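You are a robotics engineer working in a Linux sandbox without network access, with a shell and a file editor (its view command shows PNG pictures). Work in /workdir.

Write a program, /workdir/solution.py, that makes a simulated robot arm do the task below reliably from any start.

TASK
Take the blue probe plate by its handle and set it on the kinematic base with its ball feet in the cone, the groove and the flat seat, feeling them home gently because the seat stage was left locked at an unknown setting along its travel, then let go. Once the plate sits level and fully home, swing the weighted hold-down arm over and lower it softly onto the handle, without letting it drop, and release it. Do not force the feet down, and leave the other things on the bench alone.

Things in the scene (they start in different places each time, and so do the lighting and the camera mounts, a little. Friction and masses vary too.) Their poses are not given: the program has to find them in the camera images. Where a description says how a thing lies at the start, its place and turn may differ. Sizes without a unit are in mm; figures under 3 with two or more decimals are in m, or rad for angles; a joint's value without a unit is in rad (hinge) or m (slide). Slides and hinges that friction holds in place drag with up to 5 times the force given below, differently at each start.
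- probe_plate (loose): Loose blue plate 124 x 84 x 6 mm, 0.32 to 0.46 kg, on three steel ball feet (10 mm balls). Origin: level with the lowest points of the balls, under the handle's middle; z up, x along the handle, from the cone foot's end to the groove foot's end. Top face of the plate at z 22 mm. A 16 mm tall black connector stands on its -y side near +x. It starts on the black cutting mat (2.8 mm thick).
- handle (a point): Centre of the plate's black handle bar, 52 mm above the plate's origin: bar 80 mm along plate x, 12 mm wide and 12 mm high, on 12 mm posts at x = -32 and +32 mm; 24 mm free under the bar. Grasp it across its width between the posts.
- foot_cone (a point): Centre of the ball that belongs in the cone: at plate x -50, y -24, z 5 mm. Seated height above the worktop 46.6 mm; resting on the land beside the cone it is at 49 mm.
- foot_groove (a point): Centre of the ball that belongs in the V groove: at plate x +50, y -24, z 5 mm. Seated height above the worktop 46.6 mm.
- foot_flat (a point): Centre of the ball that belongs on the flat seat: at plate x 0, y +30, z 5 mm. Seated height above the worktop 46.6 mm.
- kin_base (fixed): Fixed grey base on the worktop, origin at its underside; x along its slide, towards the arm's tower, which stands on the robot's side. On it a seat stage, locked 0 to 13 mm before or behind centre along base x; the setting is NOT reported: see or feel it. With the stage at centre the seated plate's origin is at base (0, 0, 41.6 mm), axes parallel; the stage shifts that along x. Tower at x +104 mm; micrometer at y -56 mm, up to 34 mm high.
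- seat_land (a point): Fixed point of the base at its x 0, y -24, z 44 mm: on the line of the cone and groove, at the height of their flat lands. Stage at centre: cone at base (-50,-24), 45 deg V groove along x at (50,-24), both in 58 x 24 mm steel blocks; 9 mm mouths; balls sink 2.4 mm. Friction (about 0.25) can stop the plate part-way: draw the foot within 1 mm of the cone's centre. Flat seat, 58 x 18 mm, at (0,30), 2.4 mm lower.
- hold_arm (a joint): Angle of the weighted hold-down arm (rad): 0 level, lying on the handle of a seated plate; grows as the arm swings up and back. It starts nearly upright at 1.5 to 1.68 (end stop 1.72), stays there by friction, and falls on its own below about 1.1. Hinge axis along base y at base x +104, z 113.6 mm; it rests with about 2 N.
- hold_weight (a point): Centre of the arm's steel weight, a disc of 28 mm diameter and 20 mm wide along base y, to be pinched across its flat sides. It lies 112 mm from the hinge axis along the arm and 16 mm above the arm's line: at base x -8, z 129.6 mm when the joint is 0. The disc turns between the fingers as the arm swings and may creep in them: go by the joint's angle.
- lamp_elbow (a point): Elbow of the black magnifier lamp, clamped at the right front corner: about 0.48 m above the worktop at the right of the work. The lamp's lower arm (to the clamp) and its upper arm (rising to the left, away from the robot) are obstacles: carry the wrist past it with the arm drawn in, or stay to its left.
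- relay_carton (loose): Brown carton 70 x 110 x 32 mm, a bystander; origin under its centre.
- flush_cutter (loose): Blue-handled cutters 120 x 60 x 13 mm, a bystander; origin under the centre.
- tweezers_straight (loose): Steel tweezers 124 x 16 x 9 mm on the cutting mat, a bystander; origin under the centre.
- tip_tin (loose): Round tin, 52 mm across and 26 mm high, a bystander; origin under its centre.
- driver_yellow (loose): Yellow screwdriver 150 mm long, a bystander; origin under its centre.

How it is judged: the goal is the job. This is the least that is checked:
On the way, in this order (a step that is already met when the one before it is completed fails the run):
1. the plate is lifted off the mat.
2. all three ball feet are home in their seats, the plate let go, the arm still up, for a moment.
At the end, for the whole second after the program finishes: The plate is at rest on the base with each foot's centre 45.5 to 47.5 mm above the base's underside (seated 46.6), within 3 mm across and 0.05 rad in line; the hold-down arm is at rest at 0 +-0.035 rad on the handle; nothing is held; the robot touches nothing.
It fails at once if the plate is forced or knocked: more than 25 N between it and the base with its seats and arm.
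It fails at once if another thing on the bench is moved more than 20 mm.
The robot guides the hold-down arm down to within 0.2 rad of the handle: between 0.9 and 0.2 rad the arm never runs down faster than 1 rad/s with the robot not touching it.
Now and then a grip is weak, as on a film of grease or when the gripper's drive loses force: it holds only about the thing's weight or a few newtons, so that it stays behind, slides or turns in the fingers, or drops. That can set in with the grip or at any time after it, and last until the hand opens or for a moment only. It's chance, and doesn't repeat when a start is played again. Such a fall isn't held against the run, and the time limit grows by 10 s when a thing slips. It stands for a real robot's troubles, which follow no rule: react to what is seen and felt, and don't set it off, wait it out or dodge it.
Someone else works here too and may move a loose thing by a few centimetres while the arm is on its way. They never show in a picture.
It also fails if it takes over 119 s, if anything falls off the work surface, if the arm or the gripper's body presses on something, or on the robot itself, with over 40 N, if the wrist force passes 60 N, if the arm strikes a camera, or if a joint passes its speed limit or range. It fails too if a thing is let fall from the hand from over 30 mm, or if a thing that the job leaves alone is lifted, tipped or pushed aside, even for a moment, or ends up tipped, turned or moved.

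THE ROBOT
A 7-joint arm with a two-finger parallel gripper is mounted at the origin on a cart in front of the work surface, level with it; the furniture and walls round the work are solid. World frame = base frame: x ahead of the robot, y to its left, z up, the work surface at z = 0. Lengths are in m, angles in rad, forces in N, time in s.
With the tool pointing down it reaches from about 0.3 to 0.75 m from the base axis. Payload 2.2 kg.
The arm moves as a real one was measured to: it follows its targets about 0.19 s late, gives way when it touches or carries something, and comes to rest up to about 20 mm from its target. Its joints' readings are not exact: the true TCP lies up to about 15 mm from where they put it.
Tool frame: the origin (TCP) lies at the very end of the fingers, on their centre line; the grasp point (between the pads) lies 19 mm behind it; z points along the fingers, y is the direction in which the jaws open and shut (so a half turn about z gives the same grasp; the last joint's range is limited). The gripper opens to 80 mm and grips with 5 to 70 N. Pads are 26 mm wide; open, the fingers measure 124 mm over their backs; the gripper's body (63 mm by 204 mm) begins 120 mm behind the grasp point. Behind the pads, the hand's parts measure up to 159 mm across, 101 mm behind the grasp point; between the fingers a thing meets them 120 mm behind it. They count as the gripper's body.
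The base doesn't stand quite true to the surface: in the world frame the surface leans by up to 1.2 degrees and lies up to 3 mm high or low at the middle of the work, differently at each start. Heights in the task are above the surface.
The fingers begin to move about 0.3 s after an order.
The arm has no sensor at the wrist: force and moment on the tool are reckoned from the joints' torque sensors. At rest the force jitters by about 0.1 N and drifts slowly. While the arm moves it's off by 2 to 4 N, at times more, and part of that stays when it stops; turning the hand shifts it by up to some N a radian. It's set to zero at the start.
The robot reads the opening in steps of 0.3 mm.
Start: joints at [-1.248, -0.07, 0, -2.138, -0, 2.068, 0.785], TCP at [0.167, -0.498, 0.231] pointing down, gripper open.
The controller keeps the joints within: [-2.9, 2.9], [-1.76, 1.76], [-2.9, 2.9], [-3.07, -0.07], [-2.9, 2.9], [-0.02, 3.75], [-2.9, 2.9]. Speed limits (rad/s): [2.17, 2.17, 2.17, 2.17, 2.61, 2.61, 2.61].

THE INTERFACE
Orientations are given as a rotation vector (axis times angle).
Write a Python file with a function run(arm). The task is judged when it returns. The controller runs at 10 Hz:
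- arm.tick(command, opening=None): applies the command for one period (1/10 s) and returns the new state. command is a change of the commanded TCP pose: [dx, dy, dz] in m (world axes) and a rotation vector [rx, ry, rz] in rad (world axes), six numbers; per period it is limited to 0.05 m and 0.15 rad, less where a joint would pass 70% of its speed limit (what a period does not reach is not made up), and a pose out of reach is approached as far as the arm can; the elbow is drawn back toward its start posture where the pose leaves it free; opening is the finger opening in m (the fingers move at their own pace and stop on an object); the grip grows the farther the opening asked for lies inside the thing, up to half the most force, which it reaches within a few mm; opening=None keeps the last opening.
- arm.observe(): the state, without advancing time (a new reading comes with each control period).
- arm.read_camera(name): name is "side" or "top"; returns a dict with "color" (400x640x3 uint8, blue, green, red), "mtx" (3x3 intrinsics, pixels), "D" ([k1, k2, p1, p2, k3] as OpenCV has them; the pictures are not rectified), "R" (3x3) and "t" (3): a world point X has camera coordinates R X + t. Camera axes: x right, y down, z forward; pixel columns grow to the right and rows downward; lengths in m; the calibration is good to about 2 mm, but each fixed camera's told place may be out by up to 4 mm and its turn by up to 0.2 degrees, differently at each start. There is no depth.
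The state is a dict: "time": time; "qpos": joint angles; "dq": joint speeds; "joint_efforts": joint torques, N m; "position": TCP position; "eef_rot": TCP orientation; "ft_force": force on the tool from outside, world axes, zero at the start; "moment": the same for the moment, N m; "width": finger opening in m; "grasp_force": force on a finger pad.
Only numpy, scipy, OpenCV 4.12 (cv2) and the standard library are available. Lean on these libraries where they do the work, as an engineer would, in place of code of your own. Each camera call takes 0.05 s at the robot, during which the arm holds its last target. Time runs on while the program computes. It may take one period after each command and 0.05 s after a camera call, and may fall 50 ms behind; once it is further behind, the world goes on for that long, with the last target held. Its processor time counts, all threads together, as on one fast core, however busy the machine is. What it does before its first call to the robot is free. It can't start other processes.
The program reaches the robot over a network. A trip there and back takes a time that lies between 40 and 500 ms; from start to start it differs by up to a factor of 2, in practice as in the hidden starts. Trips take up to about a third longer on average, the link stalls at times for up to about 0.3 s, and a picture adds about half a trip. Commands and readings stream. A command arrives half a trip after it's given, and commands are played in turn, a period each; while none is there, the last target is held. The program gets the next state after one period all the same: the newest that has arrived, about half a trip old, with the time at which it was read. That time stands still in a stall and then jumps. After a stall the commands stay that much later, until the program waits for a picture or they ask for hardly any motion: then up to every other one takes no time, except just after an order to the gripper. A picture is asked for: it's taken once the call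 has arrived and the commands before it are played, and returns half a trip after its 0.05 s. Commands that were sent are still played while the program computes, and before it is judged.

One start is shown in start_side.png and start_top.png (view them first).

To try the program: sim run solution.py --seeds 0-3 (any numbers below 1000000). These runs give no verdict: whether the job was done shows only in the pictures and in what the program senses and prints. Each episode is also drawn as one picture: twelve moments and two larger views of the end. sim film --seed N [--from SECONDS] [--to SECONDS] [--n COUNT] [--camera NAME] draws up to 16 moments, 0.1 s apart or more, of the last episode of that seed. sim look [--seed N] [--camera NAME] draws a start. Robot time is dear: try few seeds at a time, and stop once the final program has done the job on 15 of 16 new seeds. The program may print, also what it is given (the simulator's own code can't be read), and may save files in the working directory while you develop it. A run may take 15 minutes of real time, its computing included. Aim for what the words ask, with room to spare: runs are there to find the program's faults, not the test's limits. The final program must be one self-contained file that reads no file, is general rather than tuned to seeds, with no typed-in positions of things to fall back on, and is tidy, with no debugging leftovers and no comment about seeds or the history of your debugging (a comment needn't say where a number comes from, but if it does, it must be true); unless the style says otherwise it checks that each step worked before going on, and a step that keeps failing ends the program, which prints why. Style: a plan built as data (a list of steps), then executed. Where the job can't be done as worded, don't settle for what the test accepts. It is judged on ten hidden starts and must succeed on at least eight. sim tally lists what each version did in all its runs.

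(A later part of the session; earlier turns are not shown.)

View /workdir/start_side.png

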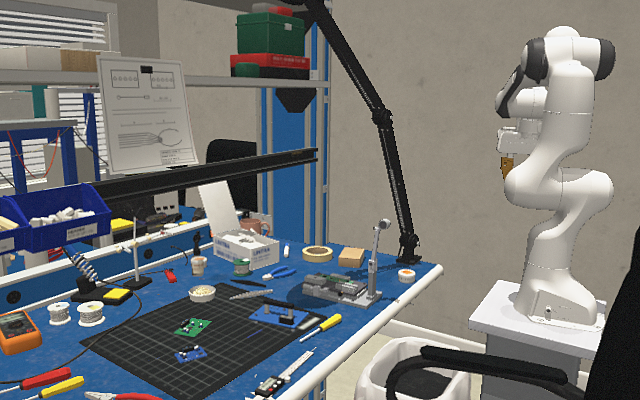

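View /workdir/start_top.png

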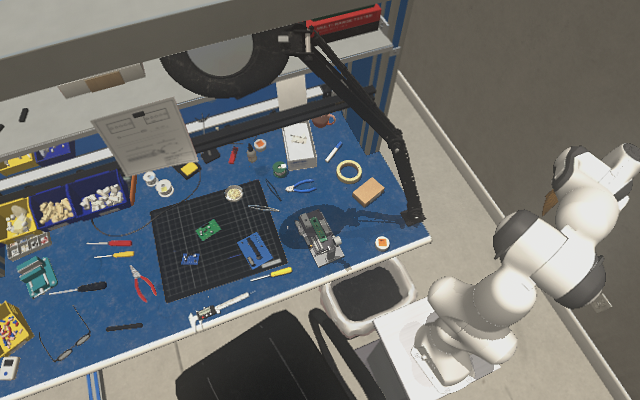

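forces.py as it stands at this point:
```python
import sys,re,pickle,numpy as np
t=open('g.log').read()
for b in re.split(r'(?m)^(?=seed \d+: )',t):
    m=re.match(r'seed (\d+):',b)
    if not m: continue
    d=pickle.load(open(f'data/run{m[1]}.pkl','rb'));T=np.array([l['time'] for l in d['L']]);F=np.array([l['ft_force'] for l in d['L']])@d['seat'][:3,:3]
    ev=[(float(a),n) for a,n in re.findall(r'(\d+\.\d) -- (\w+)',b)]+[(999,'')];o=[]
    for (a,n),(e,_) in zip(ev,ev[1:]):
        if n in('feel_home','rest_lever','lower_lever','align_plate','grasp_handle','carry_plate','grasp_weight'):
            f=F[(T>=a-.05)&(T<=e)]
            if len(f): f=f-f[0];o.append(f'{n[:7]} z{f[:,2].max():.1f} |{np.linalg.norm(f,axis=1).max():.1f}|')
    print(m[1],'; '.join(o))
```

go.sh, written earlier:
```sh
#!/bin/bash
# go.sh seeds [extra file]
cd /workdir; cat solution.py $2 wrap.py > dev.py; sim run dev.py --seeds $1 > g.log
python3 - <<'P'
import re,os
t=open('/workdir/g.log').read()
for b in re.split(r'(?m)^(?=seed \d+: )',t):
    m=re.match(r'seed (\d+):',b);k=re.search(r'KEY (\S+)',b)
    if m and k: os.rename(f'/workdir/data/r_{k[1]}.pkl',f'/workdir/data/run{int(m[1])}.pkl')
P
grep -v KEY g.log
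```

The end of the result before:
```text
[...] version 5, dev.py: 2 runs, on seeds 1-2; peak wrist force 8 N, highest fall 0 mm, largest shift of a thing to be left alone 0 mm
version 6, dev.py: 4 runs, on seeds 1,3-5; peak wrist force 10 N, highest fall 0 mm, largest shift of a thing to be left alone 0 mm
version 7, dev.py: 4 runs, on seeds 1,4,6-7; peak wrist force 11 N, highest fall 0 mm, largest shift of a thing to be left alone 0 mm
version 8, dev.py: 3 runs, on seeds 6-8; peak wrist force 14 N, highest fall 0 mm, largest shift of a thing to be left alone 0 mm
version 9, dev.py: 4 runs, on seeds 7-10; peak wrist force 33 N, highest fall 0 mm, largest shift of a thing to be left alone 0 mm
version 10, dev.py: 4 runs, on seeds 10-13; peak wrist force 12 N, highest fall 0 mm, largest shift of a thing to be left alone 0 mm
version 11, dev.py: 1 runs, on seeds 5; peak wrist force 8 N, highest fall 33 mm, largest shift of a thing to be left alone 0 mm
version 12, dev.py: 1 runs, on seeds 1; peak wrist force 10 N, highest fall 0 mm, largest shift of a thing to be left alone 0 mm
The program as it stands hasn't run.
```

```bash
cd /workdir && cat -n solution.py | sed -n 900,1100p; cat inj.tpl
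```

```bash
cd /workdir && ./go.sh 129,123 >/dev/null; cat g.log | grep -v KEY; python3 forces.py
```

```text
   900	
   901	    def stand_back(self):
   902	        self.robot.move([self.over_handle(HOVER + 40 * MM)], 0.12)
   903	        self.robot.settle(6 * MM)
   904	
   905	    def find_lever(self):
   906	        self.sight_lever(self.look(), np.arange(0, 1.73, 0.05))
   907	
   908	    def inspect_result(self):
   909	        self.inspect_plate()
   910	        require(not self.lever_is_up(), f"the hold-down arm stands at {self.lever_angle:.2f} rad")
   911	
   912	    def check_plate_is_free(self):
   913	        require(self.lever_angle > 1.3, "the hold-down arm lies over the plate")
   914	
   915	
   916	# ---------------------------------------------------------------- the plan
   917	
   918	# After a failure the actions are done, then the plan goes on from the step 'resume'.
   919	Fallback = namedtuple("Fallback", "actions resume")
   920	# A step without a fallback for its failure is simply tried again; it is skipped unless needed(job).
   921	Step = namedtuple("Step", "action if_failed if_grip_failed needed", defaults=(None, None, lambda job: True))
   922	
   923	LOOK_AGAIN = Fallback([Job.go_to_lookout, Job.find_plate_again], Job.go_over_plate)
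   924	REGRASP = Fallback([Job.let_go_of_plate], Job.aim_at_handle)
   925	REPINCH = Fallback([Job.open_from_weight, Job.stand_back, Job.find_lever], Job.inspect_plate)
   926	
   927	PLAN = [
   928	    Step(Job.find_base),
   929	    Step(Job.swing_past_lamp),
   930	    Step(Job.find_plate),
   931	    Step(Job.go_over_plate),
   932	    Step(Job.aim_at_handle, if_failed=LOOK_AGAIN),
   933	    Step(Job.grasp_handle, if_grip_failed=REGRASP),
   934	    Step(Job.carry_plate, if_grip_failed=REGRASP),
   935	    Step(Job.align_plate, if_failed=REGRASP, if_grip_failed=REGRASP),
   936	    Step(Job.feel_home, if_failed=Fallback([Job.lift_off_seats], Job.align_plate), if_grip_failed=REGRASP),
   937	    Step(Job.release_plate),
   938	    Step(Job.inspect_plate, if_failed=Fallback([Job.check_plate_is_free], Job.aim_at_handle)),
   939	    Step(Job.grasp_weight, if_grip_failed=REPINCH, needed=Job.lever_is_up),
   940	    Step(Job.lower_lever, if_failed=Fallback([], Job.rest_lever), if_grip_failed=REPINCH, needed=Job.lever_is_up),
   941	    Step(Job.rest_lever, if_grip_failed=REPINCH, needed=Job.is_pinching),
   942	    Step(Job.open_from_weight, needed=Job.is_pinching),
   943	    Step(Job.stand_back),
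   944	    Step(Job.inspect_result, if_failed=Fallback([], Job.inspect_plate)),
   945	]
   946	MOST_FAILURES = 4  # of any one step
   947	
   948	
   949	def run(arm):
   950	    job, failures, index = Job(arm), Counter(), 0
   951	    actions = [step.action for step in PLAN]
   952	    while index < len(PLAN):
   953	        step = PLAN[index]
   954	        name = step.action.__name__
   955	        try:
   956	            if step.needed(job):
   957	                print("--", name)
   958	                step.action(job)
   959	            index += 1
   960	        except StepFailed as failure:
   961	            print(f"{name} failed: {failure}")
   962	            failures[name] += 1
   963	            if failures[name] >= MOST_FAILURES:
   964	                print(f"Stopped: {name} keeps failing.")
   965	                return
   966	            fallback = step.if_grip_failed if isinstance(failure, GripFailed) else step.if_failed
   967	            fallback = fallback or Fallback([], step.action)
   968	            try:
   969	                for action in fallback.actions:
   970	                    print("--", action.__name__)
   971	                    action(job)
   972	            except StepFailed as reason:
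   973	                print(f"Stopped: cannot recover, {reason}.")
   974	                return
   975	            index = actions.index(fallback.resume)
   976	    print("Done: the plate is seated and the hold-down arm rests on its handle.")

FAULTS = %s
_T={'n':None,'last':0.08,'k':0,'done':set(),'sticky':None}
def _mark(name):
    f=getattr(Job,name)
    for i,st in enumerate(PLAN):
        if st.action is f:
            def g(job,f=f): _T['n']=name;_T['k']=0; return f(job)
            g.__name__=name; PLAN[i]=st._replace(action=g)
    return
_orig_send=Robot.send
def _send(self,goal,lead,opening):
    import sys
    names=set();fr=sys._getframe()
    while fr: names.add(fr.f_code.co_name);fr=fr.f_back
    if opening is not None:_T['last']=opening
    opening=_T['last']
    if _T['sticky'] is not None:
        if opening>0.03:_T['sticky']=None
        else: opening=_T['sticky']
    for i,(name,k0,n,o) in enumerate(FAULTS):
        if name in names:
            k=_T[i]=_T.get(i,0)+1
            if k==k0: print('INJECT',name)
            if k==k0 and n<0:_T['sticky']=o
            if k0<=k<k0+n: opening=o
    _orig_send(self,goal,lead,opening)
Robot.send=_send
```

```text
seed 129: ran (69.18 s, 3.37 s of it while the program computed)
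  peaks (forces smoothed over 0.04 s; joint_speed as a share of its limit): {'wrist_N': 9.66, 'joint_speed': 0.51}
  printed:
    0.0 -- find_base
    1.5 base [  -0.3    7.6    7.3    7.8  -15.3   -4.7    6.9   49.6  793.2 1205.3  386.7 -837.9] 0.87
    1.5 -- swing_past_lamp
    5.0 -- find_plate
    5.7 hand [-11.4   3.1  -3.4   0.2  12.6   5.6] 0.89
    6.3 located [ -43.5 -294.   -39.    -6.5    8.1  467. ] [0.88]
    6.3 -- go_over_plate
    10.2 -- aim_at_handle
    10.8 hand [-12.5   2.   -5.1  -0.8  14.3   5.3] 0.93
    11.1 located [ -43.1 -293.8  -39.    -7.2   -0.2  450.6] [0.84]
    11.1 -- grasp_handle
    14.3 grasp 0.00957 17.761953100562096
    14.3 grasp_handle failed: the grip on the handle is weak
    14.3 -- let_go_of_plate
    17.2 -- aim_at_handle
    17.8 hand [-12.5   2.7  -5.   -2.   16.    5.8] 0.94
    18.1 located [ -44.6 -290.1  -38.9   10.5   -3.6  441.4] [0.83]
    18.1 -- grasp_handle
    21.1 grasp 0.00841 34.99991789460182
    21.1 -- carry_plate
    26.9 -- align_plate
    27.5 hand [-10.8   3.8  -5.   -2.2  16.2   6.6] 0.88
    27.7 plate [-0.2  3.3 25.9  2.2  0.5 -0. ] 0.88
    27.7 in hand [ -1.9   1.  -35.5  -0.1   5.1  -1.1]
    30.4 hand [-10.5   3.3  -5.2  -2.1  16.8   8.2] 0.89
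    30.5 plate [  1.6  -0.4  11.5  -0.4 -39.2   5.9] 0.89
    30.5 in hand [ -1.5  -0.  -35.3  -0.    5.9  -0.7]
    31.6 -- feel_home
    36.6 caught 26 5.7761885333885505 3.8085523894543227 [ 6.81795321 11.82689495]
    40.8 hand [-10.4   3.3  -4.9  -2.1  17.    9.6] 0.88
    41.0 plate [-0.3  0.3 -1.   0.  -2.5 -2.9] 0.89
    41.0 in hand [ -3.5   0.4 -35.1   2.6  43.5   5.2]
    41.0 slid 0.0006390990564715722 effort [-2.20464602  4.43822356] 10.001057982444763
    41.0 feet [-0.4  0.5 -1.1 -0.4  0.2 -0.8]
    41.0 -- release_plate
    44.4 -- inspect_plate
    45.0 hand [-10.2   3.5  -5.5  -1.9  16.4  14.1] 0.9
    45.0 lever 1.64 0.85
    45.1 plate [-0.   0.  -0.8 -0.  -5.4 -5.1] 0.87
    45.1 feet [-0.2  0.3 -1.  -0.2 -0.2 -0.5]
    45.1 -- grasp_weight
    48.5 hand [-10.4   4.4  -4.2  -2.1  16.5  17.1] 0.89
    52.5 grasp 0.01827 22.149964570999146
    52.5 -- lower_lever
    58.3 hand [-10.4   4.4  -5.3  -2.3  16.7  17.8] 0.79
    58.4 lever 0.152 0.92
    58.4 -- rest_lever
    62.7 rest 31 1.7556359787004734
    63.6 hand [-10.8   4.4  -4.9  -2.4  16.7  18.3] 0.8
    63.7 lever -0.026 0.79
    63.7 -- open_from_weight
    65.6 -- stand_back
    67.1 -- inspect_result
    67.7 hand [-8.9  4.1 -5.2 -2.4 17.1 20.1] 0.84
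    67.7 lever -0.009 0.81
    67.8 plate [-0.2  0.6 -1.1 -0.  -3.1 -2.8] 0.86
    67.8 feet [-0.3  0.8 -1.3 -0.3  0.5 -0.9]
    67.8 Done: the plate is seated and the hold-down arm rests on its handle.
seed 123: ran (65.35 s, 2.96 s of it while the program computed)
  peaks (forces smoothed over 0.04 s; joint_speed as a share of its limit): {'wrist_N': 10.2, 'joint_speed': 0.5}; upsets: ['probe_plate was moved 18 mm at 8.1 s']
  printed:
    0.0 -- find_base
    1.5 base [    3.1    -8.2    -2.6     5.2     9.3    -8.9    -8.6    62.4  2220.2   785.4 -1739.2  1290.2] 0.85
    1.5 -- swing_past_lamp
    5.0 -- find_plate
    5.8 hand [-5.6 -0.4 -2.3  2.8 14.4 13.9] 0.82
    6.4 located [   2.4 -289.6  -38.3    3.9    2.2 -237.8] [0.88]
    6.4 -- go_over_plate
    9.8 -- aim_at_handle
    10.5 hand [-5.3 -0.2 -4.   0.3 17.9 15.2] 0.85
    10.7 located [ -15.2 -284.6  -39.    -5.4   -1.4 -237.9] [0.89]
    10.7 -- grasp_handle
    13.8 grasp 0.00957 34.98496055603027
    13.8 -- carry_plate
    19.1 -- align_plate
    19.8 hand [-3.7  0.5 -3.8  0.2 17.9 15.6] 0.8
    19.9 plate [ 2.4 -1.2 24.7 -2.7 21.4  4.9] 0.9
    19.9 in hand [  2.7   1.6 -35.4  -0.1  22.8   3.4]
    23.2 hand [-2.4 -0.9 -4.2  0.3 17.8 16.2] 0.81
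    23.4 plate [  0.2  -1.1  11.8   0.7 -28.8   4.7] 0.88
    23.4 in hand [  3.7   0.  -34.3   0.   34.8   8.5]
    25.1 -- feel_home
    32.8 caught 53 6.0525745986757515 7.738178224182657 [10.07261907 11.01802176]
    37.1 hand [-2.3 -1.3 -4.2  0.5 17.  16.3] 0.83
    37.2 plate [-0.8  1.  -0.7 -0.1 -4.1  3.4] 0.9
    37.2 in hand [  1.8   0.6 -34.5   5.3  69.6  10.3]
    37.2 slid 0.0008329091514419422 effort [0.75218017 6.63024682] 10.022297501564026
    37.2 feet [-0.7  0.8 -0.9 -0.7  1.1 -0.5]
    37.2 -- release_plate
    40.7 -- inspect_plate
    41.4 hand [-2.2 -0.9 -4.2 -0.7 18.2 18.3] 0.86
    41.4 lever 1.654 0.89
    41.5 plate [-0.5 -0.  -0.4 -0.1 -2.3 15.6] 0.89
    41.5 feet [-0.1 -0.8 -0.5 -0.1  0.8 -0.3]
    41.5 -- grasp_weight
    44.7 hand [-3.  -0.7 -1.9 -0.4 17.2 16.1] 0.77
    48.7 grasp 0.01827 22.275533974170685
    48.7 -- lower_lever
    54.0 hand [-3.2 -0.1 -3.  -0.9 17.9 16.7] 0.74
    54.0 lever 0.177 0.88
    54.0 -- rest_lever
    58.4 rest 31 2.187647743510457
    59.5 hand [-3.  -0.2 -3.6 -1.3 18.8 17.4] 0.79
    59.5 lever -0.001 0.82
    59.5 -- open_from_weight
    61.5 -- stand_back
    63.0 -- inspect_result
    63.9 hand [-1.9  0.  -3.7 -0.4 19.  16.3] 0.88
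    63.9 lever -0.005 0.8
    64.0 plate [-0.7  0.7 -0.7 -0.  -3.1 14.1] 0.88
    64.0 feet [-0.4 -0.  -0.8 -0.4  1.4 -0.5]
    64.0 Done: the plate is seated and the hold-down arm rests on its handle.
seed 123 drawn, picture: /workdir/pics/film_79_123.png
seed 129 drawn, picture: /workdir/pics/film_79_129.png
2 run
129 grasp_h z1.5 |2.4|; grasp_h z1.9 |2.8|; carry_p z0.0 |7.2|; align_p z2.2 |2.5|; feel_ho z11.5 |12.6|; grasp_w z2.4 |8.3|; lower_l z6.0 |10.8|; rest_le z4.9 |5.0|
123 grasp_h z2.8 |2.9|; carry_p z0.4 |9.1|; align_p z3.6 |4.4|; feel_ho z11.3 |12.6|; grasp_w z4.3 |5.8|; lower_l z6.8 |10.0|; rest_le z4.9 |6.6|
```

View /workdir/pics/film_79_123.png

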